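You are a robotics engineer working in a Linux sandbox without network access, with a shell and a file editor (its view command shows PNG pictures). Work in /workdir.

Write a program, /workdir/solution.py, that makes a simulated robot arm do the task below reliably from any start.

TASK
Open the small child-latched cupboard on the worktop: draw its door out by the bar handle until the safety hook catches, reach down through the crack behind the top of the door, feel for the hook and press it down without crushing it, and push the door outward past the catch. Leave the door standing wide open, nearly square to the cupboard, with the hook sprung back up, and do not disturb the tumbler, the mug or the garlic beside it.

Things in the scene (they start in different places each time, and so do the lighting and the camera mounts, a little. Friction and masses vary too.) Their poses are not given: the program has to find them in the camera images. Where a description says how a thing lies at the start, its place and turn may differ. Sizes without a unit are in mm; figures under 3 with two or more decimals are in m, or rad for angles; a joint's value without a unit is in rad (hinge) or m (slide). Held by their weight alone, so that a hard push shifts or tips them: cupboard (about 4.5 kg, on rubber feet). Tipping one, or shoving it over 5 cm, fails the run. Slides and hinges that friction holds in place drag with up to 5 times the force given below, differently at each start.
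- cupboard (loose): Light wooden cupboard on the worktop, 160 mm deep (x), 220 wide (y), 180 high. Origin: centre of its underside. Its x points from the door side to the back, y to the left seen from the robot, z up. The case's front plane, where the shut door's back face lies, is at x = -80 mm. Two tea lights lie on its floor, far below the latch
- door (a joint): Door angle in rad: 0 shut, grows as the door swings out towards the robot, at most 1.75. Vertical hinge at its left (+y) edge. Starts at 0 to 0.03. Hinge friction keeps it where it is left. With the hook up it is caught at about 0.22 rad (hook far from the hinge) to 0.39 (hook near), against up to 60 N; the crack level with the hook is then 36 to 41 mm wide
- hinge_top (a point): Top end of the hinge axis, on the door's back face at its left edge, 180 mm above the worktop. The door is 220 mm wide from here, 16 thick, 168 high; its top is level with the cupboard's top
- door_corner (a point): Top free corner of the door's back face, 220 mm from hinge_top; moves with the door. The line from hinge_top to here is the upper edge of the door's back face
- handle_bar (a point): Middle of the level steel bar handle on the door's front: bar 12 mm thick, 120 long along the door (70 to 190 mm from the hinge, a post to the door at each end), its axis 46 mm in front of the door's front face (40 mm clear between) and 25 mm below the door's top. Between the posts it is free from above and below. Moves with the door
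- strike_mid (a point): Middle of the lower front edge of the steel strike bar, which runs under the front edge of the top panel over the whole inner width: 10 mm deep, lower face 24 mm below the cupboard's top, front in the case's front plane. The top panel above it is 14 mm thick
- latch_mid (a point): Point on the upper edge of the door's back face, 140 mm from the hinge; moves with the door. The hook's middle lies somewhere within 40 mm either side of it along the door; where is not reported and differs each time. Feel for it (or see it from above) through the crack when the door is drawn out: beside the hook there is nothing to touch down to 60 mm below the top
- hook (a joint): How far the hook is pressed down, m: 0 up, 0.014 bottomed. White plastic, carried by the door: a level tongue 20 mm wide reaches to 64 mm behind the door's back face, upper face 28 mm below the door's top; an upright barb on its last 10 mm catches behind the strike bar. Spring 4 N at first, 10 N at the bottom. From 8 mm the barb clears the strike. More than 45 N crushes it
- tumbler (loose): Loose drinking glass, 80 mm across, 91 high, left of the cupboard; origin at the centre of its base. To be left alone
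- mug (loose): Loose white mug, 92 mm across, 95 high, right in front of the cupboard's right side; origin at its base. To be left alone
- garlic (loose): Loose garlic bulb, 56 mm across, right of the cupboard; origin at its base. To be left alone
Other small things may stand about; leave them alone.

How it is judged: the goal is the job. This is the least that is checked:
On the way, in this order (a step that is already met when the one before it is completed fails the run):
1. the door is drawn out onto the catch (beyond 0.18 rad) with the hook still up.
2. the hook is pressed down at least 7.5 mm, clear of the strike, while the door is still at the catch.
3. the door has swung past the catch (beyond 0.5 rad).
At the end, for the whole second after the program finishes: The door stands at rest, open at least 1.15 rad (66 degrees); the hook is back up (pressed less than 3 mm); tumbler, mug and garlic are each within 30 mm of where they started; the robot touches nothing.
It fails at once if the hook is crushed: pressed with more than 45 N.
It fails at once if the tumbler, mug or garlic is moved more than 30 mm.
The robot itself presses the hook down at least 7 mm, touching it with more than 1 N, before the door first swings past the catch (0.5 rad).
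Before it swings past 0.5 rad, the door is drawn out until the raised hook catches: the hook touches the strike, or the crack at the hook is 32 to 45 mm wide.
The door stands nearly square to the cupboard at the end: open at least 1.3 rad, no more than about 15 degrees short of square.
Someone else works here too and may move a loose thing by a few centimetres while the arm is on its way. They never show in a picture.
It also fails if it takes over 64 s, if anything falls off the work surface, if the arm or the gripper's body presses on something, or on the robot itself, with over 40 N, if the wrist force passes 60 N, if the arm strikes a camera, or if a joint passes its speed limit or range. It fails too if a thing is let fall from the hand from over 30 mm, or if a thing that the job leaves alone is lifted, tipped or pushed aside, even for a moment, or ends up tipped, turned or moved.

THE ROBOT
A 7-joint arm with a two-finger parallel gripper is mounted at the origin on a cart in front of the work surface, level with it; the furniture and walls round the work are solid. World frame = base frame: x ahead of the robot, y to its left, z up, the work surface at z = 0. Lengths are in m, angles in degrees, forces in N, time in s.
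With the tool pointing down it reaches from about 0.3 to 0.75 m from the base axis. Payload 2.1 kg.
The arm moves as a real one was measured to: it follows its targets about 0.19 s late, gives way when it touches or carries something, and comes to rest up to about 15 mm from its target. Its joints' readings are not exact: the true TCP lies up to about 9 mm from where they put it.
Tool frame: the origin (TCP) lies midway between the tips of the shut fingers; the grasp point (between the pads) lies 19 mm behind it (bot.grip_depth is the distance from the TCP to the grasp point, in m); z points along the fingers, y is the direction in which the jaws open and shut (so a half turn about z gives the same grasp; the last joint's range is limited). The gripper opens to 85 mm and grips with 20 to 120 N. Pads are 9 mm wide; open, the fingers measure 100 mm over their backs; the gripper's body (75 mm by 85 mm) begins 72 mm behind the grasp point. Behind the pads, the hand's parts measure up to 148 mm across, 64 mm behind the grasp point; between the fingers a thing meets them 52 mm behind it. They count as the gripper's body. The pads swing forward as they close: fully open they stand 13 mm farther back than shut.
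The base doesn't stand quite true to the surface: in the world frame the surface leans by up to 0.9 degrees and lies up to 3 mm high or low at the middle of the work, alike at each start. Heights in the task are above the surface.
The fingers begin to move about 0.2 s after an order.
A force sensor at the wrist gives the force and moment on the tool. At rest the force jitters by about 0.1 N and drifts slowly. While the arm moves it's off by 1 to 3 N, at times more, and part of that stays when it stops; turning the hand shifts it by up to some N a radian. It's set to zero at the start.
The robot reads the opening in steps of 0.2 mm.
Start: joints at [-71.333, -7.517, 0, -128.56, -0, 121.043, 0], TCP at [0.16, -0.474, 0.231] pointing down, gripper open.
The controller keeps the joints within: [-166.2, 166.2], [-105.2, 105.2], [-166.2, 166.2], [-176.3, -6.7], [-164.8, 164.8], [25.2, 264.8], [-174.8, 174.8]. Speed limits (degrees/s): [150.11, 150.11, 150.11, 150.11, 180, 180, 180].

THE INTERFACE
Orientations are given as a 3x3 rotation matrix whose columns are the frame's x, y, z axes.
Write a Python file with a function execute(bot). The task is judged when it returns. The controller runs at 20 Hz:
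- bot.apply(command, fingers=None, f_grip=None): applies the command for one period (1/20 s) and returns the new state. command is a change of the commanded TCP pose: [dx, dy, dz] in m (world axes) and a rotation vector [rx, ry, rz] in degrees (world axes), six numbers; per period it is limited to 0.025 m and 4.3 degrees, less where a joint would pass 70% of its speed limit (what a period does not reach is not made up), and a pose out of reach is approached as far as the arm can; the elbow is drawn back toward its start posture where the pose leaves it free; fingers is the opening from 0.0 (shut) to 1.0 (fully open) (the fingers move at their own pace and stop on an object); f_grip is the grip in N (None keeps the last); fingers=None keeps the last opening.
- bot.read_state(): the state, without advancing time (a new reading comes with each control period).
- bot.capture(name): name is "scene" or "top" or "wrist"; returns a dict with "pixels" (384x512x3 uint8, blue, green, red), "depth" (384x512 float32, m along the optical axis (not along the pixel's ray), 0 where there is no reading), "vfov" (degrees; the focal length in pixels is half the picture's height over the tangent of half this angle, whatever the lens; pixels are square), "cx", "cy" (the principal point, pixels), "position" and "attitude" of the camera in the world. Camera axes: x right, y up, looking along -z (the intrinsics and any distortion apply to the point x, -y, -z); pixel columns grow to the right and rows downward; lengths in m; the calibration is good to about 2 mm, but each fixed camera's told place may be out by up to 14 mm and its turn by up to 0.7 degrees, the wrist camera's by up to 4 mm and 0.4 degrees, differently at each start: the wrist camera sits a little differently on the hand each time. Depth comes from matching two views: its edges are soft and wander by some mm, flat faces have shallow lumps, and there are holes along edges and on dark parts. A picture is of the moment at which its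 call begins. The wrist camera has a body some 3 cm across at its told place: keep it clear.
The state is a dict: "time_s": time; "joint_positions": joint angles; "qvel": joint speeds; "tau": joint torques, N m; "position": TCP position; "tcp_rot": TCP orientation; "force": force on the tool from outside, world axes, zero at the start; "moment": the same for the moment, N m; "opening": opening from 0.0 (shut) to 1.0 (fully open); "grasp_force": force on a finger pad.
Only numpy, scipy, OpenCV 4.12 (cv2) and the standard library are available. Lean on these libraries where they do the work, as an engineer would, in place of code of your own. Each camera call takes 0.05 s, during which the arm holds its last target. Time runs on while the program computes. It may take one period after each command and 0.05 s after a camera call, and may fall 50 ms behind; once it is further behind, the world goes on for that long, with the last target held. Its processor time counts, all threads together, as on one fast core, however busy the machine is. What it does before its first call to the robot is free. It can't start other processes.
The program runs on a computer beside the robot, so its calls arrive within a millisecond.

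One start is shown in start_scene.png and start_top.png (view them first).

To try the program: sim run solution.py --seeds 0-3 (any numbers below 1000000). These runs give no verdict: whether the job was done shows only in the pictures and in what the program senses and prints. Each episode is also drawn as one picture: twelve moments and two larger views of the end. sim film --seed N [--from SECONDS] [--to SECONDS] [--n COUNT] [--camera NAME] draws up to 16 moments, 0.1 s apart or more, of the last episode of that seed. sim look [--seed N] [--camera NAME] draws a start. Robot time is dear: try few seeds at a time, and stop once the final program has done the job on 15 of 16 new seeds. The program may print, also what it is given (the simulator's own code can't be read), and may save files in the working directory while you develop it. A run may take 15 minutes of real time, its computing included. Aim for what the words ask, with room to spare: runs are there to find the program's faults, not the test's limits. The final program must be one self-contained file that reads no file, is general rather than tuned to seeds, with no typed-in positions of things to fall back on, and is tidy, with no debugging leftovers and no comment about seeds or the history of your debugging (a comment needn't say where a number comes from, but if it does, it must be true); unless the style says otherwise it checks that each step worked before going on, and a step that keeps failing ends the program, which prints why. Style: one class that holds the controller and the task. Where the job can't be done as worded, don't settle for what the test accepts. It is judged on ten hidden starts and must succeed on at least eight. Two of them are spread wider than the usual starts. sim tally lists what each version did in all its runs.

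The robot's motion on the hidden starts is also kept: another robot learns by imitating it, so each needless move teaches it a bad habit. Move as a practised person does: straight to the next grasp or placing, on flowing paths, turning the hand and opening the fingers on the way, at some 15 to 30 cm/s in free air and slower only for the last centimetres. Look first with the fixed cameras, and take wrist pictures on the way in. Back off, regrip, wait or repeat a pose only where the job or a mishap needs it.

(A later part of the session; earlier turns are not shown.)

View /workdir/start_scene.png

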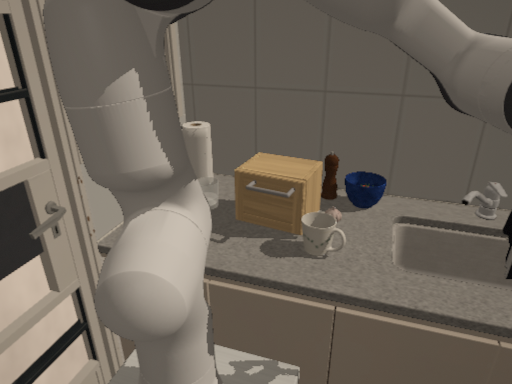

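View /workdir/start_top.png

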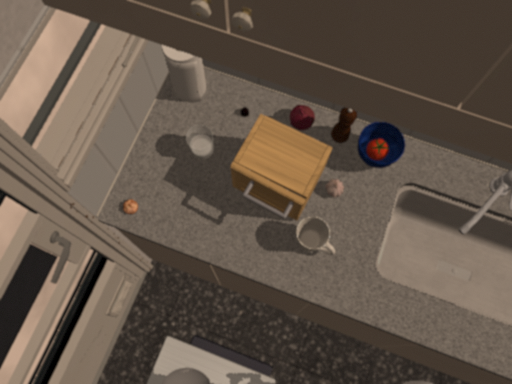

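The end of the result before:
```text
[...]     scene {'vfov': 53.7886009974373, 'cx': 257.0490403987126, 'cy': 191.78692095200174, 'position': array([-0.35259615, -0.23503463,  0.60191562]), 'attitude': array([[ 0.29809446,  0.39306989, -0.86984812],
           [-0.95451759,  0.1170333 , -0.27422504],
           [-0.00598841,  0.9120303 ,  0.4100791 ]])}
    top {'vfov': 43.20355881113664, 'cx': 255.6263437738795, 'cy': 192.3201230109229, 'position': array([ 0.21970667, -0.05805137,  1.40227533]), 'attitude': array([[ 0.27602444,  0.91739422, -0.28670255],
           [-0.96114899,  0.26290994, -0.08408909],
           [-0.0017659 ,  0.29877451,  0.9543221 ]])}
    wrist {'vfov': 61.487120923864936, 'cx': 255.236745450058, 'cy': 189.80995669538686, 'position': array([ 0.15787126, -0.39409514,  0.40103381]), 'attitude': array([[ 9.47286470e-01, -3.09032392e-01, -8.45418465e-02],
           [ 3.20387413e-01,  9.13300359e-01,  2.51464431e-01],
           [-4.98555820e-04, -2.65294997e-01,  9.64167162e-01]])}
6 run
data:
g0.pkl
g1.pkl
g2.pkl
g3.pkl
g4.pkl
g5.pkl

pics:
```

```bash
cd /workdir; cat > viz.py <<'E'
import numpy as np, pickle, cv2
def cloud(c):
    d=c['depth'];h,w=d.shape;f=h/2/np.tan(np.radians(c['vfov'])/2)
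    u,v=np.meshgrid(np.arange(w),np.arange(h))
    p=np.stack([(u-c['cx'])/f*d,-(v-c['cy'])/f*d,-d],-1)
    return p@c['attitude'].T+c['position'], d>0
def ortho(P,col,x0=.2,x1=1.0,y0=-.45,y1=.45,s=600):
    im=np.zeros((int((x1-x0)*s),int((y1-y0)*s),3),np.uint8)
    o=np.argsort(P[:,2]);P=P[o];col=col[o]
    r=((x1-P[:,0])*s).astype(int);c=((y1-P[:,1])*s).astype(int)
    k=(r>=0)&(r<im.shape[0]-1)&(c>=0)&(c<im.shape[1]-1)
    for a in (0,1):
        for b in (0,1): im[r[k]+a,c[k]+b]=col[k]
    return im
def zc(z,lo=-.02,hi=.3): return cv2.applyColorMap((np.clip((z-lo)/(hi-lo),0,1)*255).astype(np.uint8).reshape(-1,1),cv2.COLORMAP_TURBO).reshape(z.shape+(3,))
if __name__=="__main__":
    rows=[]
    for i in range(6):
        d=pickle.load(open(f'data/g{i}.pkl','rb'))
        P,m=cloud(d['top']);Q,n=cloud(d['scene']);n&=Q[...,2]<.4
        rows.append(np.hstack([d['top']['pixels'],d['scene']['pixels'],cv2.resize(ortho(P[m],zc(P[m][:,2])),(432,384)),cv2.resize(ortho(Q[n],zc(Q[n][:,2])),(432,384))]))
    cv2.imwrite('a.png',np.vstack(rows[:3]));cv2.imwrite('b.png',np.vstack(rows[3:]));cv2.imwrite('w.png',d['wrist']['pixels'])
    s=d['state'];R=s['tcp_rot'];print(R.T@(d['wrist']['position']-s['position']),R.T@d['wrist']['attitude'])
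E
python3 viz.py
```

View /workdir/a.png

View /workdir/b.png

View /workdir/w.png

```text
[-0.07639203 -0.02342982 -0.17106322] [[-3.29024917e-04 -9.63308987e-01 -2.68394649e-01]
 [-9.99999820e-01  4.51797599e-04 -3.95670440e-04]
 [ 5.02412949e-04  2.68394471e-01 -9.63308962e-01]]
```

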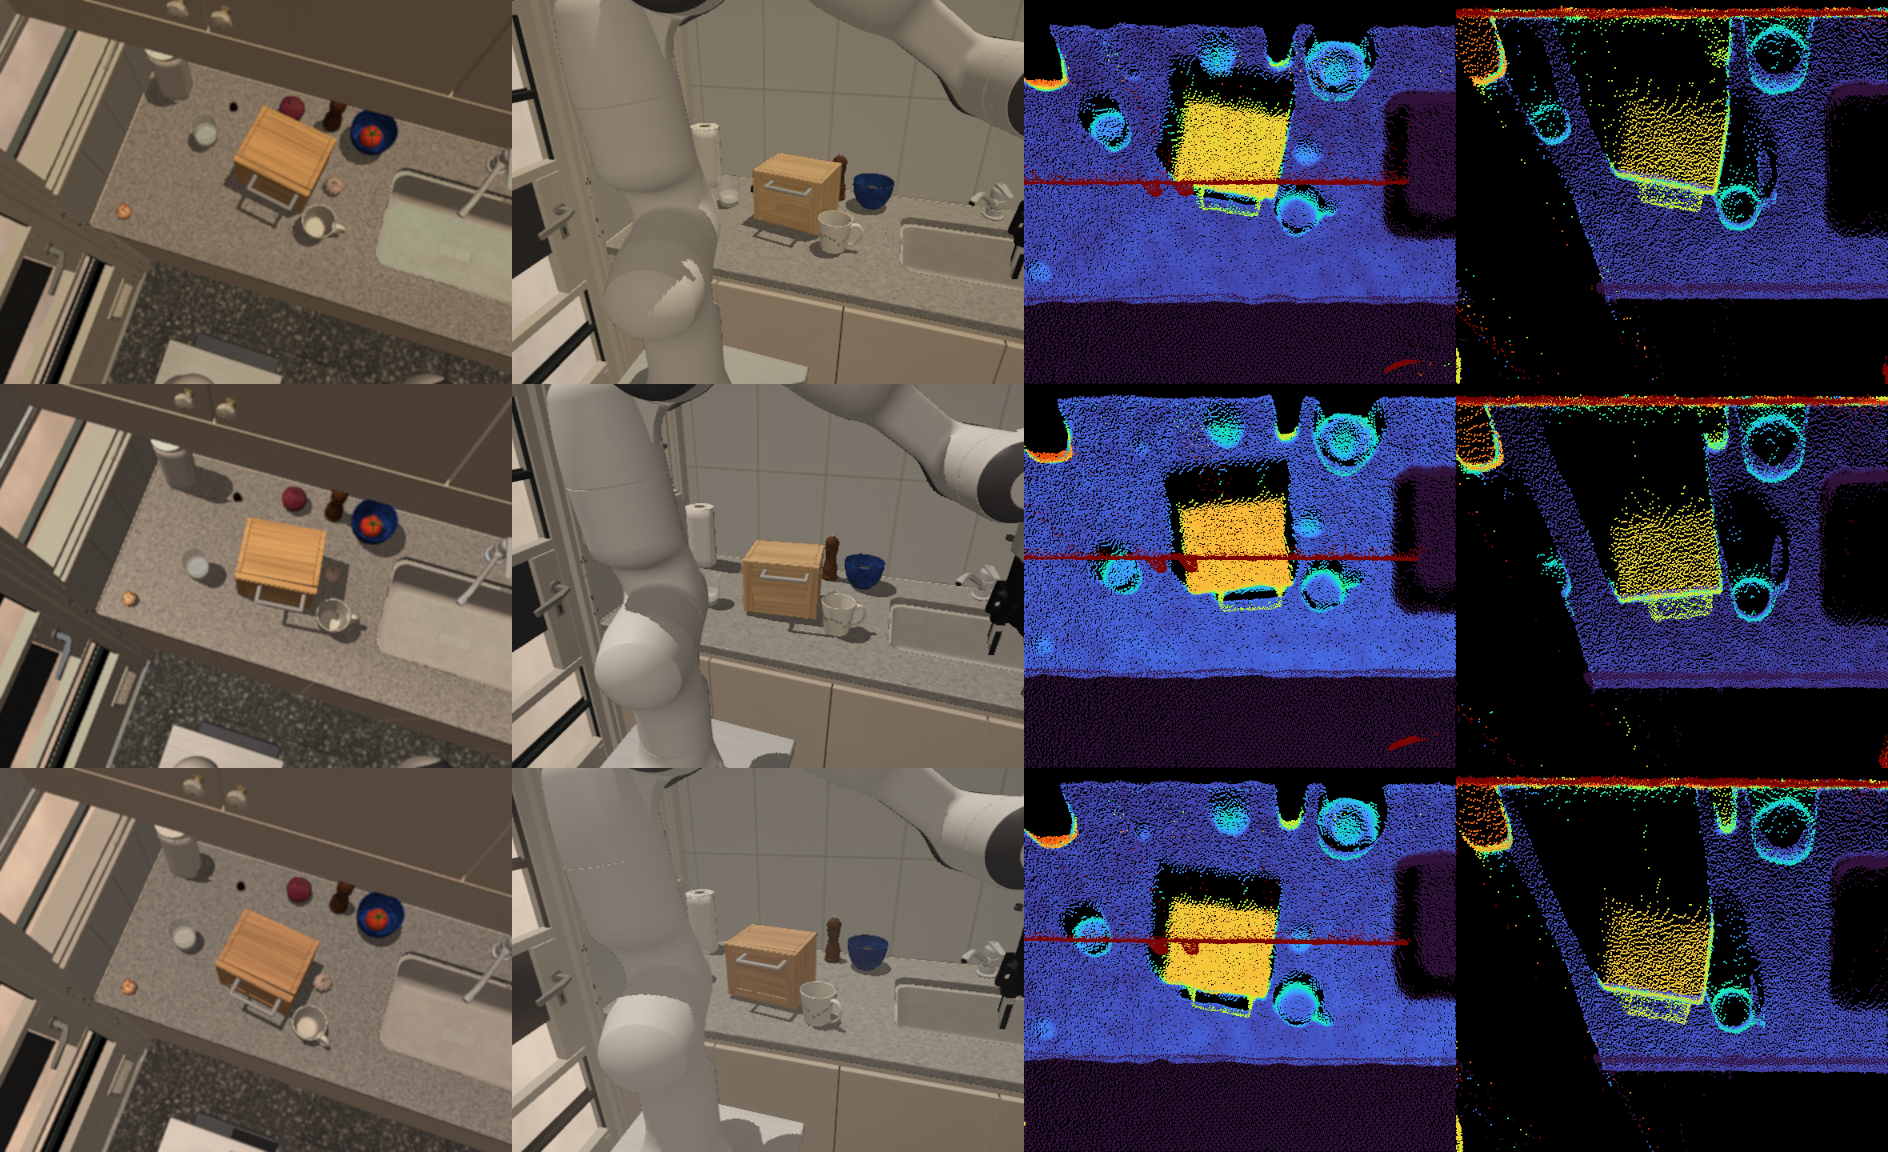

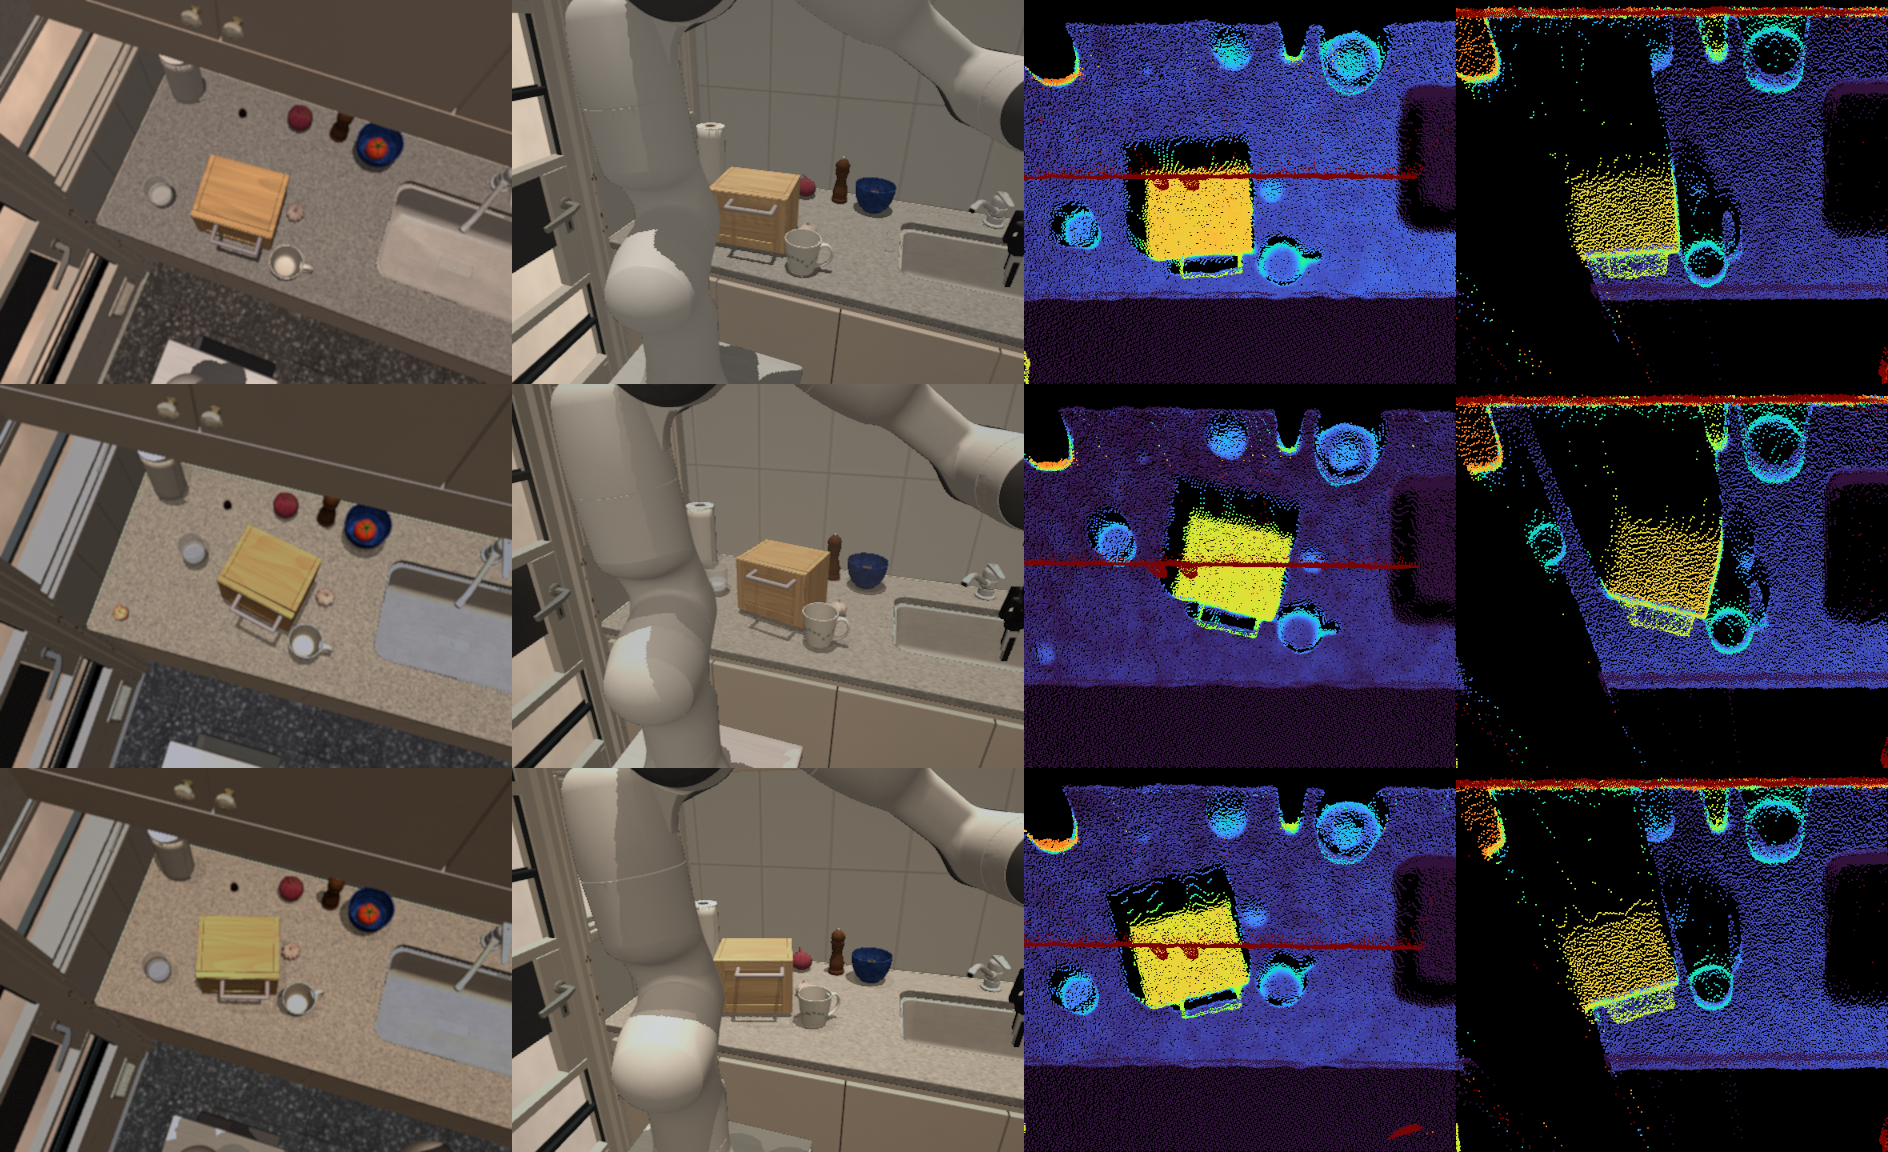

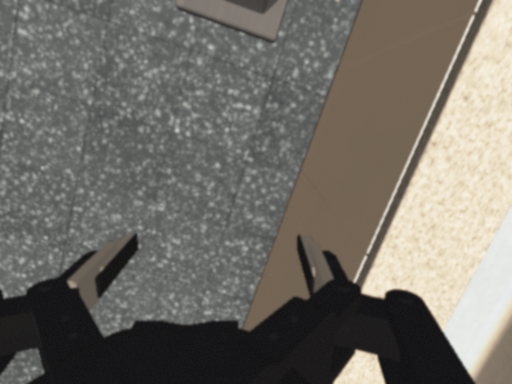

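```bash
cd /workdir; cat > t.py <<'E'
from viz import *
rows=[]
for i in range(6):
    d=pickle.load(open(f'data/g{i}.pkl','rb'))
    P,m=cloud(d['top']);Q,n=cloud(d['scene'])
    p=P[m];k=(p[:,2]>.4)&(abs(p[:,1])<.25)&(p[:,0]>.5)
    print(np.percentile(p[k][:,2],[0,.5,2,50]),np.percentile(p[k][:,0],[0,1,5,50,95,99]))
    if i<2:
        im=np.zeros((700,700,3),np.uint8)
        for X,c in((P[m],(0,255,0)),(Q[n],(0,0,255))):
            X=X[abs(X[:,1])<.25];r=((1.2-X[:,2])*500).astype(int);cc=((X[:,0]+.3)*500).astype(int);k=(r>=0)&(r<700)&(cc>=0)&(cc<700);im[r[k],cc[k]]=c
        rows.append(im)
cv2.imwrite('a.png',np.hstack(rows))
# arm model
def fk(q):
    q=np.radians(q);a=[0,0,0,.0825,-.0825,0,.088];dd=[.333,0,.316,0,.384,0,0];al=np.radians([0,-90,90,90,-90,90,90]);T=np.eye(4)
    for i in range(7):
        c,s,ca,sa=np.cos(q[i]),np.sin(q[i]),np.cos(al[i]),np.sin(al[i])
        T=T@np.array([[c,-s,0,a[i]],[s*ca,c*ca,-sa,-sa*dd[i]],[s*sa,c*sa,ca,ca*dd[i]],[0,0,0,1]]);print(T[:3,3].round(3))
fk(d['state']['joint_positions'])
E
python3 t.py; sim look --seed 0 --camera side; ls pics
```

View /workdir/a.png

```text
[0.40110667 0.623751   0.65867789 0.79640188] [0.59238291 0.59938501 0.61862975 0.62142284 0.62423796 0.62812167]
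[0.40194523 0.64964133 0.67403435 0.82103572] [0.60876425 0.61798255 0.63617363 0.63883187 0.64161325 0.64537602]
[0.40032794 0.63795617 0.66740662 0.81578744] [0.61240517 0.62031906 0.63645543 0.63998556 0.64275931 0.64517119]
[0.40318364 0.64382882 0.66832332 0.82207035] [0.60451063 0.6139874  0.63023355 0.63409867 0.63704916 0.63952647]
[0.42154629 0.6261572  0.65078328 0.80271528] [0.59618364 0.60535286 0.62093907 0.62466346 0.62758694 0.62966674]
[0.40246127 0.63362772 0.65687775 0.8091064 ] [0.60220363 0.61270884 0.62740573 0.63038546 0.63346039 0.63601043]
[0.    0.    0.333]
[0.    0.    0.333]
[-0.013  0.038  0.646]
[ 0.013 -0.039  0.657]
[ 0.132 -0.391  0.528]
[ 0.132 -0.391  0.528]
[ 0.16  -0.474  0.528]
refused: cameras: scene, top, wrist
```

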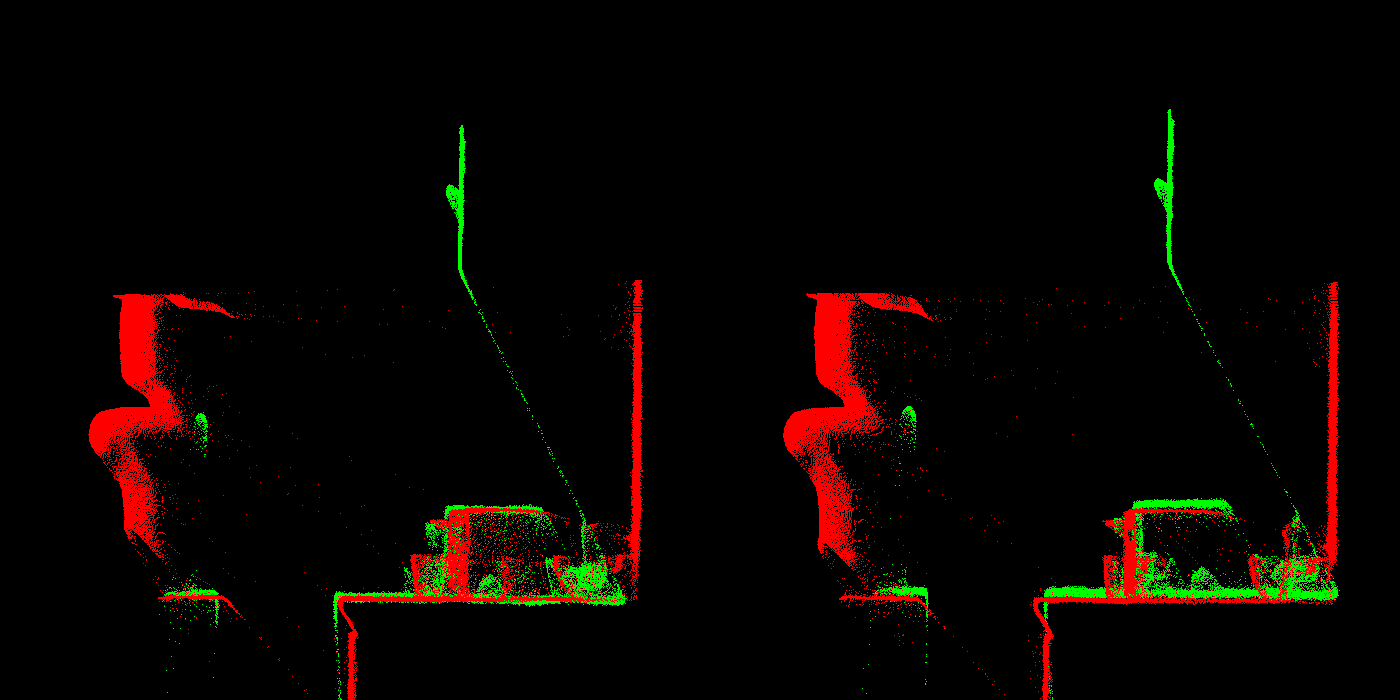

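```bash
cd /workdir; cat > exp1.py <<'E'
import numpy as np, pickle, cv2
from scipy.spatial.transform import Rotation as Rot
def cloud(c):
    d=c['depth'];h,w=d.shape;f=h/2/np.tan(np.radians(c['vfov'])/2)
    u,v=np.meshgrid(np.arange(w),np.arange(h))
    p=np.stack([(u-c['cx'])/f*d,-(v-c['cy'])/f*d,-d],-1)
    return p@c['attitude'].T+c['position'], d>0
def down(y): return Rot.from_euler('z',y).as_matrix()@np.diag([1.,-1,-1])
def execute(bot):
    c=bot.capture('top');P,m=cloud(c)
    k=(m&(abs(P[...,2]-.18)<.025)&(P[...,0]>.3)&(P[...,0]<.9)).astype(np.uint8)
    k=cv2.morphologyEx(k,cv2.MORPH_OPEN,np.ones((7,7)))
    n,l,st,_=cv2.connectedComponentsWithStats(k);p=P[l==1+st[1:,4].argmax()]
    ctr,sz,a=cv2.minAreaRect(p[:,:2].astype(np.float32));yaw=np.radians((a+45)%90-45);print(ctr,sz,np.degrees(yaw))
    ex=np.array([np.cos(yaw),np.sin(yaw),0]);ey=np.array([-ex[1],ex[0],0]);C=np.array([*ctr,.18])
    s=bot.read_state();cmd=[s['position'].copy(),s['tcp_rot'].copy()];log=[];pics=[]
    def step(p,R):
        s=bot.apply(np.r_[p-cmd[0],Rot.from_matrix(R@cmd[1].T).as_rotvec(degrees=True)],fingers=0.);cmd[:]=p.copy(),R
        log.append(dict(s,cmd=p.copy(),cmdR=R));return s
    def pic(): 
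        s=bot.read_state();pics.append((bot.capture('wrist'),s))
    def go(p,R,T,at=()):
        p0,R0=cmd;rv=Rot.from_matrix(R@R0.T).as_rotvec();n=int(T*20)
        for i in range(1,n+1):
            u=i/n;u=u**3*(10-15*u+6*u*u);step(p0+u*(p-p0),Rot.from_rotvec(rv*u).as_matrix()@R0)
            if i in at: pic()
    R=down(yaw)
    H=C-.108*ex-.02*ey
    go(H+[0,0,.06],R,3.5,at=(40,46,52,58,64));go(cmd[0],R,1);pic()
    go(H+[0,0,.02],R,1);go(cmd[0],R,1);pic()
    go(C-.04*ex+[0,0,.03],R,1);go(cmd[0],R,1);pic()
    f0=bot.read_state()['force']
    for i in range(120):
        s=step(cmd[0]-[0,0,.0007],R)
        if s['force'][2]-f0[2]>15:break
    go(cmd[0],R,.5);pic()
    go(cmd[0]+[0,0,.05],R,1.5)
    for d in (-ex,ex,ey,-ey):
        for i in range(30): step(cmd[0]+.001*d,R)
        go(cmd[0],R,.5)
    pickle.dump((log,pics),open('data/e1.pkl','wb'))
E
sim run exp1.py --seeds 0; cat > t.py <<'E'
from viz import *
from scipy.spatial.transform import Rotation as Rot
np.set_printoptions(precision=1,suppress=True,linewidth=200)
log,pics=pickle.load(open('data/e1.pkl','rb'))
for s in log[::3]: print('%.2f'%s['time_s'],s['cmd']*1e3,(s['position']-s['cmd'])*1e3,Rot.from_matrix(s['tcp_rot']@s['cmdR'].T).as_rotvec(degrees=True),s['force'])
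ims=[]
for c,s in pics:
    P,m=cloud(c);z=zc(P[...,2],.1,.22);z[~m]=0;ims.append(np.vstack([c['pixels'],z]))
    print(s['tcp_rot'].T@(c['position']-s['position'])*1e3)
cv2.imwrite('a.png',np.hstack(ims[1:5]));cv2.imwrite('b.png',np.hstack(ims[5:]))
E
python3 t.py
```

View /workdir/a.png

View /workdir/b.png

```text
seed 0: ran (23.9 s)
  peaks (forces smoothed over 0.04 s; joint_speed as a share of its limit): {'wrist_N': 16.7, 'joint_speed': 0.2}
  printed:
    (0.6276108622550964, 0.04391138255596161) (0.22161222994327545, 0.1942155659198761) -6.488426208496094
seed 0 drawn, picture: /workdir/pics/film_7_0.png
1 run
0.10 [ 160.  -473.4  229.7] [-0. -0.  0.] [-0. -0. -0.] [-0.  -0.1  0.1]
0.25 [ 160.6 -472.6  229.7] [-0.6 -0.9 -0. ] [ 0.   0.  -0.1] [-0.1 -0.1  0. ]
0.40 [ 163.  -469.1  229.8] [-3.  -4.3 -0.1] [ 0.   0.  -0.5] [-0.1  0.1 -0. ]
0.55 [ 168.3 -461.6  230. ] [ -6.9 -11.   -0.7] [ 0.   0.  -1.3] [-0.5 -0.2 -0.5]
0.70 [ 177.  -449.2  230.2] [-10.6 -19.3  -2.9] [ 0.3  0.2 -2.2] [-1.2 -0.4  0.1]
0.85 [ 189.4 -431.5  230.6] [-14.  -27.9  -5.1] [ 0.5  0.4 -3.1] [-0.5 -1.3  0.1]
1.00 [ 205.6 -408.5  231. ] [-17.6 -36.   -5.6] [ 0.5  0.6 -3.9] [-0.5 -0.1 -0.8]
1.15 [ 225.3 -380.4  231.6] [-21.2 -43.5  -5.2] [ 0.3  0.9 -4.7] [-0.6 -0.1 -0.1]
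1.30 [ 248.2 -347.9  232.3] [-23.4 -49.5  -4.8] [ 0.2  0.9 -5.5] [-3.1 -0.5 -0.3]
1.45 [ 273.6 -311.7  233. ] [-24.6 -54.   -4.6] [ 0.   0.8 -6.1] [-2.1 -1.6 -0. ]
1.60 [ 301.  -272.7  233.8] [-25.4 -56.6  -4.5] [-0.1  0.7 -6.4] [-2.5  1.1  0.6]
1.75 [ 329.4 -232.2  234.6] [-26.4 -57.2  -4.2] [-0.2  0.5 -6.3] [-3.1  0.9 -0.4]
1.90 [ 358.1 -191.4  235.4] [-27.3 -56.4  -3.6] [-0.3  0.3 -5.9] [-3.  -0.5 -0. ]
2.05 [ 386.3 -151.3  236.2] [-28.3 -54.3  -3.5] [-0.5  0.1 -5.6] [-2.1 -0.2  0.6]
2.25 [ 413.1 -113.1  237. ] [-29.  -41.4  -5. ] [-0.8  0.3 -4.4] [-4.4 -0.5  0.6]
2.40 [437.8 -78.  237.7] [-36.  -46.1  -3.1] [-1.1  0.  -4.8] [-5.8 -1.6 -1. ]
2.60 [459.6 -46.9 238.3] [-31.1 -34.8  -1. ] [-1.  -0.2 -3.7] [-6.5 -2.2 -0.2]
2.75 [478.2 -20.4 238.9] [-31.9 -33.7  -0.8] [-0.5 -0.3 -3.7] [-5.6 -0.6 -1.5]
2.95 [493.2   0.8 239.3] [-24.8 -21.1  -0.8] [ 0.3 -0.4 -2.7] [-5.9 -1.6  0.5]
3.10 [504.3  16.7 239.6] [-22.9 -19.8  -1.1] [ 0.4 -0.3 -2.3] [-6.  -1.2  0.5]
3.30 [511.8  27.4 239.8] [-15.6 -11.   -1.5] [ 0.5 -0.3 -1.2] [-6.7 -2.8 -0.2]
3.45 [516.1  33.4 239.9] [-12.1  -7.2  -2.1] [ 0.5 -0.3 -0.7] [-7.3 -2.6  0.5]
3.65 [517.8  35.9 240. ] [-6.9 -1.  -2.5] [ 0.6 -0.4  0.1] [-7.4 -2.7 -0.3]
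3.80 [518.   36.2 240. ] [-4.6  0.6 -2.7] [ 0.7 -0.4  0.3] [-7.  -2.9  0. ]
3.95 [518.   36.2 240. ] [-3.5  0.9 -2.8] [ 0.7 -0.4  0.4] [-7.2 -2.7 -0.1]
4.10 [518.   36.2 240. ] [-3.2  0.7 -2.8] [ 0.7 -0.4  0.5] [-7.4 -3.  -0. ]
4.25 [518.   36.2 240. ] [-3.2  0.8 -2.7] [ 0.7 -0.4  0.5] [-7.3 -2.8  0.1]
4.40 [518.   36.2 240. ] [-3.2  0.8 -2.6] [ 0.7 -0.4  0.5] [-7.5 -2.7  0.1]
4.55 [518.   36.2 240. ] [-3.2  0.9 -2.6] [ 0.8 -0.4  0.5] [-7.2 -2.7  0.1]
4.70 [518.   36.2 240. ] [-3.2  0.9 -2.6] [ 0.8 -0.4  0.5] [-7.4 -2.7  0. ]
4.90 [518.   36.2 240. ] [-3.3  0.9 -2.6] [ 0.8 -0.4  0.5] [-7.2 -2.8 -0.1]
5.05 [518.   36.2 237.7] [-3.3  1.  -0.4] [ 0.8 -0.4  0.5] [-7.5 -2.9  0.1]
5.20 [518.   36.2 230.6] [-3.5  1.   5.8] [ 0.8 -0.3  0.5] [-7.5 -3.2 -0.1]
5.35 [518.   36.2 220. ] [-4.2  1.1 12.8] [0.8 0.1 0.5] [-7.3 -2.6  0.8]
5.50 [518.   36.2 209.4] [-3.2  1.2 15.8] [0.8 0.4 0.5] [-7.8 -3.3  0.5]
5.65 [518.   36.2 202.3] [-2.5  1.2 11.8] [0.9 0.6 0.5] [-7.7 -2.7  0.5]
5.80 [518.   36.2 200. ] [-2.5  1.3  4.5] [0.9 0.8 0.4] [-6.9 -2.9 -0. ]
5.95 [518.   36.2 200. ] [-2.5  1.4  0.2] [0.9 0.8 0.5] [-6.8 -2.9  0. ]
6.10 [518.   36.2 200. ] [-2.2  1.5 -0. ] [0.9 0.8 0.5] [-7.2 -2.6  0.3]
6.25 [518.   36.2 200. ] [-2.1  1.5  0. ] [0.9 0.8 0.5] [-7.3 -2.8  0.2]
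6.40 [518.   36.2 200. ] [-2.1  1.5  0.1] [0.9 0.8 0.5] [-7.3 -2.9  0.1]
6.55 [518.   36.2 200. ] [-2.1  1.5  0.1] [0.9 0.8 0.5] [-7.2 -2.9  0.2]
6.70 [518.   36.2 200. ] [-2.1  1.5  0.1] [0.9 0.8 0.5] [-7.2 -2.8  0.2]
6.85 [518.   36.2 200. ] [-2.   1.5  0.1] [0.9 0.8 0.5] [-7.  -2.9  0.3]
7.05 [519.9  36.6 200.3] [-3.9  1.2 -0.1] [0.9 0.8 0.5] [-7.2 -2.9  0.2]
7.20 [529.4  38.2 201.6] [-13.1  -0.4  -1.4] [0.9 0.7 0.5] [-7.4 -2.7  0.1]
7.35 [546.5  41.2 204.1] [-27.   -2.7  -3. ] [0.8 0.5 0.5] [-7.3 -2.9  0.5]
7.50 [565.7  44.6 206.8] [-33.   -3.4  -2.4] [ 0.8 -0.2  0.5] [-8.  -2.7  0.3]
7.65 [580.6  47.2 209. ] [-28.   -2.4  -1.5] [ 0.9 -0.9  0.5] [-8.1 -3.2 -0.1]
7.80 [587.3  48.3 209.9] [-17.4  -0.5  -1.6] [ 1.  -1.1  0.5] [-6.6 -2.1  0.2]
7.95 [587.9  48.4 210. ] [-7.   1.1 -2.5] [ 1.  -0.9  0.5] [-7.  -2.5  0.3]
8.10 [587.9  48.4 210. ] [-2.7  1.5 -3.5] [ 1.1 -0.8  0.5] [-6.9 -2.6  0.2]
8.25 [587.9  48.4 210. ] [-1.9  1.5 -3.5] [ 1.  -0.7  0.5] [-7.1 -3.   0.3]
8.40 [587.9  48.4 210. ] [-1.7  1.5 -3. ] [ 1.  -0.7  0.5] [-7.3 -3.   0.2]
8.55 [587.9  48.4 210. ] [-1.7  1.4 -2.9] [ 1.  -0.7  0.5] [-7.4 -2.9  0. ]
8.70 [587.9  48.4 210. ] [-1.7  1.3 -3. ] [ 0.9 -0.7  0.5] [-7.2 -2.9  0.1]
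8.85 [587.9  48.4 210. ] [-1.7  1.2 -3. ] [ 0.9 -0.7  0.5] [-7.3 -2.8 -0.1]
9.05 [587.9  48.4 208.6] [-1.7  1.  -1.6] [ 0.9 -0.7  0.5] [-7.4 -3.  -0. ]
9.20 [587.9  48.4 206.5] [-1.7  1.   0.2] [ 0.8 -0.7  0.5] [-7.3 -3.  -0. ]
9.35 [587.9  48.4 204.4] [-2.   0.9  1.1] [ 0.8 -0.5  0.5] [-7.  -2.9  0.1]
9.50 [587.9  48.4 202.3] [-2.4  0.8  1.2] [ 0.8 -0.4  0.5] [-7.5 -2.9  0.1]
9.65 [587.9  48.4 200.2] [-2.8  0.7  1.3] [ 0.8 -0.2  0.5] [-7.  -3.3  0.2]
9.80 [587.9  48.4 198.1] [-3.2  0.6  1.6] [0.7 0.  0.5] [-7.3 -2.8  0.1]
9.95 [587.9  48.4 196. ] [-3.6  0.5  2. ] [0.7 0.2 0.5] [-7.3 -2.7  0.2]
10.10 [587.9  48.4 193.9] [-4.   0.4  2.3] [0.7 0.3 0.5] [-7.1 -2.9  0.2]
10.25 [587.9  48.4 191.8] [-4.4  0.3  2.7] [0.6 0.5 0.5] [-7.8 -2.7  0.4]
10.40 [587.9  48.4 189.7] [-4.5  0.3  3. ] [0.6 0.6 0.5] [-7.5 -2.7  0.3]
10.55 [587.9  48.4 187.6] [-4.1  0.3  3.3] [0.6 0.7 0.5] [-7.  -2.8  0.4]
10.70 [587.9  48.4 185.5] [-3.6  0.3  3.5] [0.6 0.7 0.5] [-6.8 -3.   0.5]
10.85 [587.9  48.4 183.4] [-3.   0.3  3.7] [0.6 0.7 0.5] [-7.5 -3.1 -0. ]
11.00 [587.9  48.4 181.3] [-2.5  0.3  3.9] [0.6 0.7 0.5] [-7.  -2.9 -0.1]
11.15 [587.9  48.4 179.2] [-2.3  0.3  4.6] [0.6 0.7 0.5] [-8.8 -2.9  3.1]
11.30 [587.9  48.4 177.1] [-2.3  0.3  6.7] [0.6 0.7 0.5] [-8.8 -3.   3.8]
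11.45 [587.9  48.4 175. ] [-2.3  0.3  8.7] [0.5 0.7 0.5] [-9.2 -2.9  4.7]
11.60 [587.9  48.4 172.9] [-2.3  0.3 10.8] [0.5 0.7 0.5] [-9.8 -3.   6.2]
11.75 [587.9  48.4 170.8] [-2.3  0.3 12.8] [0.5 0.7 0.5] [-10.1  -3.2   7.8]
11.90 [587.9  48.4 168.7] [-2.3  0.3 14.9] [0.5 0.7 0.5] [-10.6  -3.1   9.2]
12.05 [587.9  48.4 166.6] [-2.3  0.3 16.9] [0.5 0.6 0.5] [-11.5  -3.   10.7]
12.20 [587.9  48.4 164.5] [-2.3  0.3 19. ] [0.5 0.6 0.5] [-11.7  -3.1  12.4]
12.35 [587.9  48.4 162.4] [-2.3  0.3 21. ] [0.5 0.6 0.5] [-12.3  -3.2  13.7]
12.50 [587.9  48.4 160.3] [-2.3  0.3 23.1] [0.5 0.6 0.5] [-12.6  -3.1  15. ]
12.65 [587.9  48.4 159.6] [-2.3  0.3 23.8] [0.5 0.6 0.5] [-12.9  -3.1  15.9]
12.80 [587.9  48.4 159.6] [-2.3  0.3 23.8] [0.5 0.5 0.5] [-12.9  -2.9  15.9]
12.95 [587.9  48.4 159.6] [-2.3  0.3 23.8] [0.4 0.5 0.5] [-13.   -3.   15.7]
13.15 [587.9  48.4 159.6] [-2.3  0.3 23.7] [0.4 0.5 0.5] [-12.7  -3.1  15.8]
13.30 [587.9  48.4 160.6] [-2.3  0.3 22.8] [0.4 0.5 0.5] [-12.9  -3.2  15.3]
13.45 [587.9  48.4 163.9] [-2.3  0.3 19.5] [0.4 0.5 0.5] [-12.7  -3.   14.7]
13.60 [587.9  48.4 170.1] [-2.2  0.3 13.4] [0.4 0.5 0.5] [-12.1  -3.   12.2]
13.75 [587.9  48.4 178.4] [-2.2  0.3  5.2] [0.4 0.5 0.5] [-11.4  -2.9   8.7]
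13.90 [587.9  48.4 187.7] [-2.2  0.3 -3.9] [0.4 0.4 0.5] [-10.2  -2.9   4.5]
14.05 [587.9  48.4 196.5] [ -2.    0.2 -12.5] [0.4 0.4 0.5] [-7.6 -2.6 -0.1]
14.20 [587.9  48.4 203.5] [  0.3   0.  -16.6] [0.4 0.1 0.5] [-7.2 -2.6 -0.2]
14.35 [587.9  48.4 207.8] [  2.8  -0.  -14.7] [ 0.4 -0.3  0.4] [-7.1 -2.9  0.1]
14.50 [587.9  48.4 209.5] [  3.3   0.1 -10.2] [ 0.4 -0.5  0.5] [-7.  -2.4  0.5]
14.65 [586.9  48.5 209.6] [ 4.2 -0.  -7.2] [ 0.4 -0.6  0.5] [-7.4 -3.   0.2]
14.80 [583.9  48.9 209.6] [ 6.8 -0.3 -6.8] [ 0.4 -0.5  0.5] [-7.3 -3.  -0.1]
14.95 [580.9  49.2 209.6] [ 9.4 -0.2 -6.7] [ 0.4 -0.5  0.5] [-7.4 -3.  -0.3]
15.10 [577.9  49.6 209.6] [11.8 -0.  -6. ] [ 0.4 -0.4  0.6] [-7.1 -2.5  0.3]
15.25 [575.   49.9 209.6] [13.1  0.1 -5.4] [ 0.4 -0.4  0.6] [-7.1 -2.6  0.1]
15.40 [572.   50.2 209.6] [13.1  0.  -5.3] [ 0.4 -0.3  0.7] [-7.2 -3.   0.3]
15.55 [569.   50.6 209.6] [12.6 -0.1 -5.2] [ 0.4 -0.2  0.7] [-7.3 -3.4 -0.3]
15.70 [566.   50.9 209.6] [12.1 -0.1 -5. ] [ 0.4 -0.1  0.7] [-7.2 -2.9  0.2]
15.85 [563.   51.3 209.6] [11.6 -0.2 -4.9] [0.3 0.1 0.7] [-7.1 -2.7  0. ]
16.00 [560.   51.6 209.6] [11.1 -0.3 -4.8] [0.3 0.2 0.7] [-7.2 -2.8  0.4]
16.15 [558.1  51.8 209.6] [ 9.7 -0.3 -4.6] [0.3 0.3 0.7] [-7.  -2.9 -0.2]
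16.30 [558.1  51.8 209.6] [ 6.8 -0.1 -4.4] [0.3 0.3 0.7] [-7.2 -3.2 -0. ]
16.45 [558.1  51.8 209.6] [ 5.6 -0.  -4.1] [0.3 0.4 0.7] [-7.5 -2.9  0. ]
16.60 [558.1  51.8 209.6] [ 5.3 -0.2 -4.1] [0.3 0.4 0.7] [-7.3 -3.   0.3]
16.75 [561.   51.5 209.6] [ 2.3  0.  -4.2] [0.3 0.4 0.7] [-7.4 -2.6  0.2]
16.90 [564.   51.1 209.6] [-0.7  0.  -4.2] [0.3 0.4 0.6] [-6.9 -2.7  0.2]
17.05 [567.   50.8 209.6] [-3.6 -0.2 -4.2] [0.3 0.4 0.6] [-7.1 -3.1  0.2]
17.20 [570.   50.5 209.6] [-6.5 -0.5 -4.1] [0.3 0.4 0.5] [-7.1 -3.1  0.1]
17.35 [573.   50.1 209.6] [-8.4 -0.6 -3.1] [0.3 0.2 0.5] [-7.3 -2.9 -0.3]
17.50 [575.9  49.8 209.6] [-9.4 -0.5 -1.6] [0.3 0.  0.4] [-7.5 -2.8  0. ]
17.65 [578.9  49.4 209.6] [-9.5 -0.4 -1.2] [ 0.3 -0.1  0.4] [-7.3 -2.6 -0.4]
17.80 [581.9  49.1 209.6] [-9.3 -0.3 -1.5] [ 0.3 -0.2  0.3] [-7.2 -2.7  0.4]
17.95 [584.9  48.8 209.6] [-8.9 -0.1 -1.8] [ 0.3 -0.3  0.3] [-7.4 -2.1  0.4]
18.10 [587.9  48.4 209.6] [-8.4  0.  -2. ] [ 0.3 -0.4  0.2] [-7.5 -3.   0. ]
18.25 [587.9  48.4 209.6] [-5.  -0.1 -2.1] [ 0.3 -0.5  0.2] [-7.7 -3.2 -0.1]
18.40 [587.9  48.4 209.6] [-3.4 -0.1 -2.5] [ 0.3 -0.5  0.2] [-7.  -2.8  0. ]
18.55 [587.9  48.4 209.6] [-2.9 -0.1 -2.7] [ 0.3 -0.5  0.2] [-7.2 -2.8  0.1]
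18.70 [588.1  50.4 209.6] [-3.  -2.1 -2.6] [ 0.3 -0.5  0.2] [-7.1 -2.9 -0. ]
18.85 [588.4  53.4 209.6] [-3.2 -4.6 -2.4] [ 0.3 -0.6  0.2] [-7.4 -2.8  0. ]
19.00 [588.8  56.4 209.6] [-3.2 -5.4 -2.3] [ 0.3 -0.6  0.4] [-7.4 -3.6 -0.1]
19.15 [589.1  59.4 209.6] [-3.1 -5.5 -2.3] [ 0.3 -0.6  0.6] [-7.3 -3.2  0.2]
19.30 [589.4  62.3 209.6] [-3.  -5.6 -2.4] [ 0.3 -0.6  0.6] [-7.8 -2.9  0.1]
19.45 [589.8  65.3 209.6] [-2.9 -5.8 -2.4] [ 0.3 -0.6  0.6] [-7.7 -2.6  0.1]
19.60 [590.1  68.3 209.6] [-2.7 -6.  -2.5] [ 0.4 -0.7  0.6] [-6.9 -2.6 -0.2]
19.75 [590.5  71.3 209.6] [-2.6 -6.1 -2.5] [ 0.4 -0.7  0.6] [-7.6 -3.1  0.1]
19.90 [590.8  74.3 209.6] [-2.5 -6.3 -2.5] [ 0.4 -0.7  0.6] [-8.  -3.1 -0. ]
20.05 [591.1  77.2 209.6] [-2.4 -6.3 -2.5] [ 0.4 -0.7  0.6] [-7.5 -3.2 -0.4]
20.20 [591.3  78.2 209.6] [-2.1 -4.3 -2.5] [ 0.4 -0.7  0.6] [-7.2 -3.1  0.2]
20.35 [591.3  78.2 209.6] [-1.9 -2.4 -2.6] [ 0.4 -0.7  0.6] [-7.3 -2.7 -0. ]
20.50 [591.3  78.2 209.6] [-1.8 -2.2 -2.6] [ 0.4 -0.7  0.6] [-7.1 -2.9 -0.1]
20.65 [591.1  77.2 209.6] [-1.6 -1.2 -2.6] [ 0.4 -0.7  0.6] [-7.2 -2.9  0.1]
20.80 [590.8  74.3 209.6] [-1.3  1.8 -2.6] [ 0.4 -0.7  0.6] [-7.1 -3.  -0. ]
20.95 [590.5  71.3 209.6] [-1.   4.5 -2.6] [ 0.4 -0.7  0.6] [-7.3 -2.8  0.1]
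21.10 [590.1  68.3 209.6] [-0.5  5.6 -2.7] [ 0.4 -0.7  0.4] [-7.  -2.7  0.2]
21.25 [589.8  65.3 209.6] [ 0.1  5.9 -2.7] [ 0.3 -0.7  0.2] [-6.7 -2.8  0.1]
21.40 [589.4  62.3 209.6] [ 0.7  6.1 -2.7] [ 0.3 -0.7 -0.1] [-7.1 -2.2 -0. ]
21.55 [589.1  59.4 209.6] [ 1.3  6.3 -2.7] [ 0.3 -0.7 -0.4] [-7.9 -2.2  0.1]
21.70 [588.8  56.4 209.6] [ 1.9  6.6 -2.7] [ 0.3 -0.7 -0.6] [-7.4 -2.8 -0.1]
21.85 [588.4  53.4 209.6] [ 2.4  6.8 -2.8] [ 0.2 -0.7 -0.9] [-6.5 -2.6  0.6]
22.00 [588.1  50.4 209.6] [ 3.   6.9 -2.8] [ 0.2 -0.6 -0.9] [-7.4 -2.3  0.4]
22.15 [587.9  48.4 209.6] [ 3.4  5.8 -2.8] [ 0.2 -0.6 -0.9] [-7.3 -2.5 -0.4]
22.30 [587.9  48.4 209.6] [ 3.6  3.3 -2.8] [ 0.2 -0.6 -1. ] [-7.1 -2.4 -0.1]
22.45 [587.9  48.4 209.6] [ 3.7  2.8 -2.8] [ 0.2 -0.6 -1. ] [-7.1 -2.5  0. ]
22.60 [587.9  48.4 209.6] [ 3.7  2.8 -2.8] [ 0.2 -0.6 -1. ] [-7.2 -2.4  0. ]
[ -76.4  -23.4 -171.1]
[ -76.4  -23.4 -171.1]
[ -76.4  -23.4 -171.1]
[ -76.4  -23.4 -171.1]
[ -76.4  -23.4 -171.1]
[ -76.4  -23.4 -171.1]
[ -76.4  -23.4 -171.1]
[ -76.4  -23.4 -171.1]
[ -76.4  -23.4 -171.1]
```

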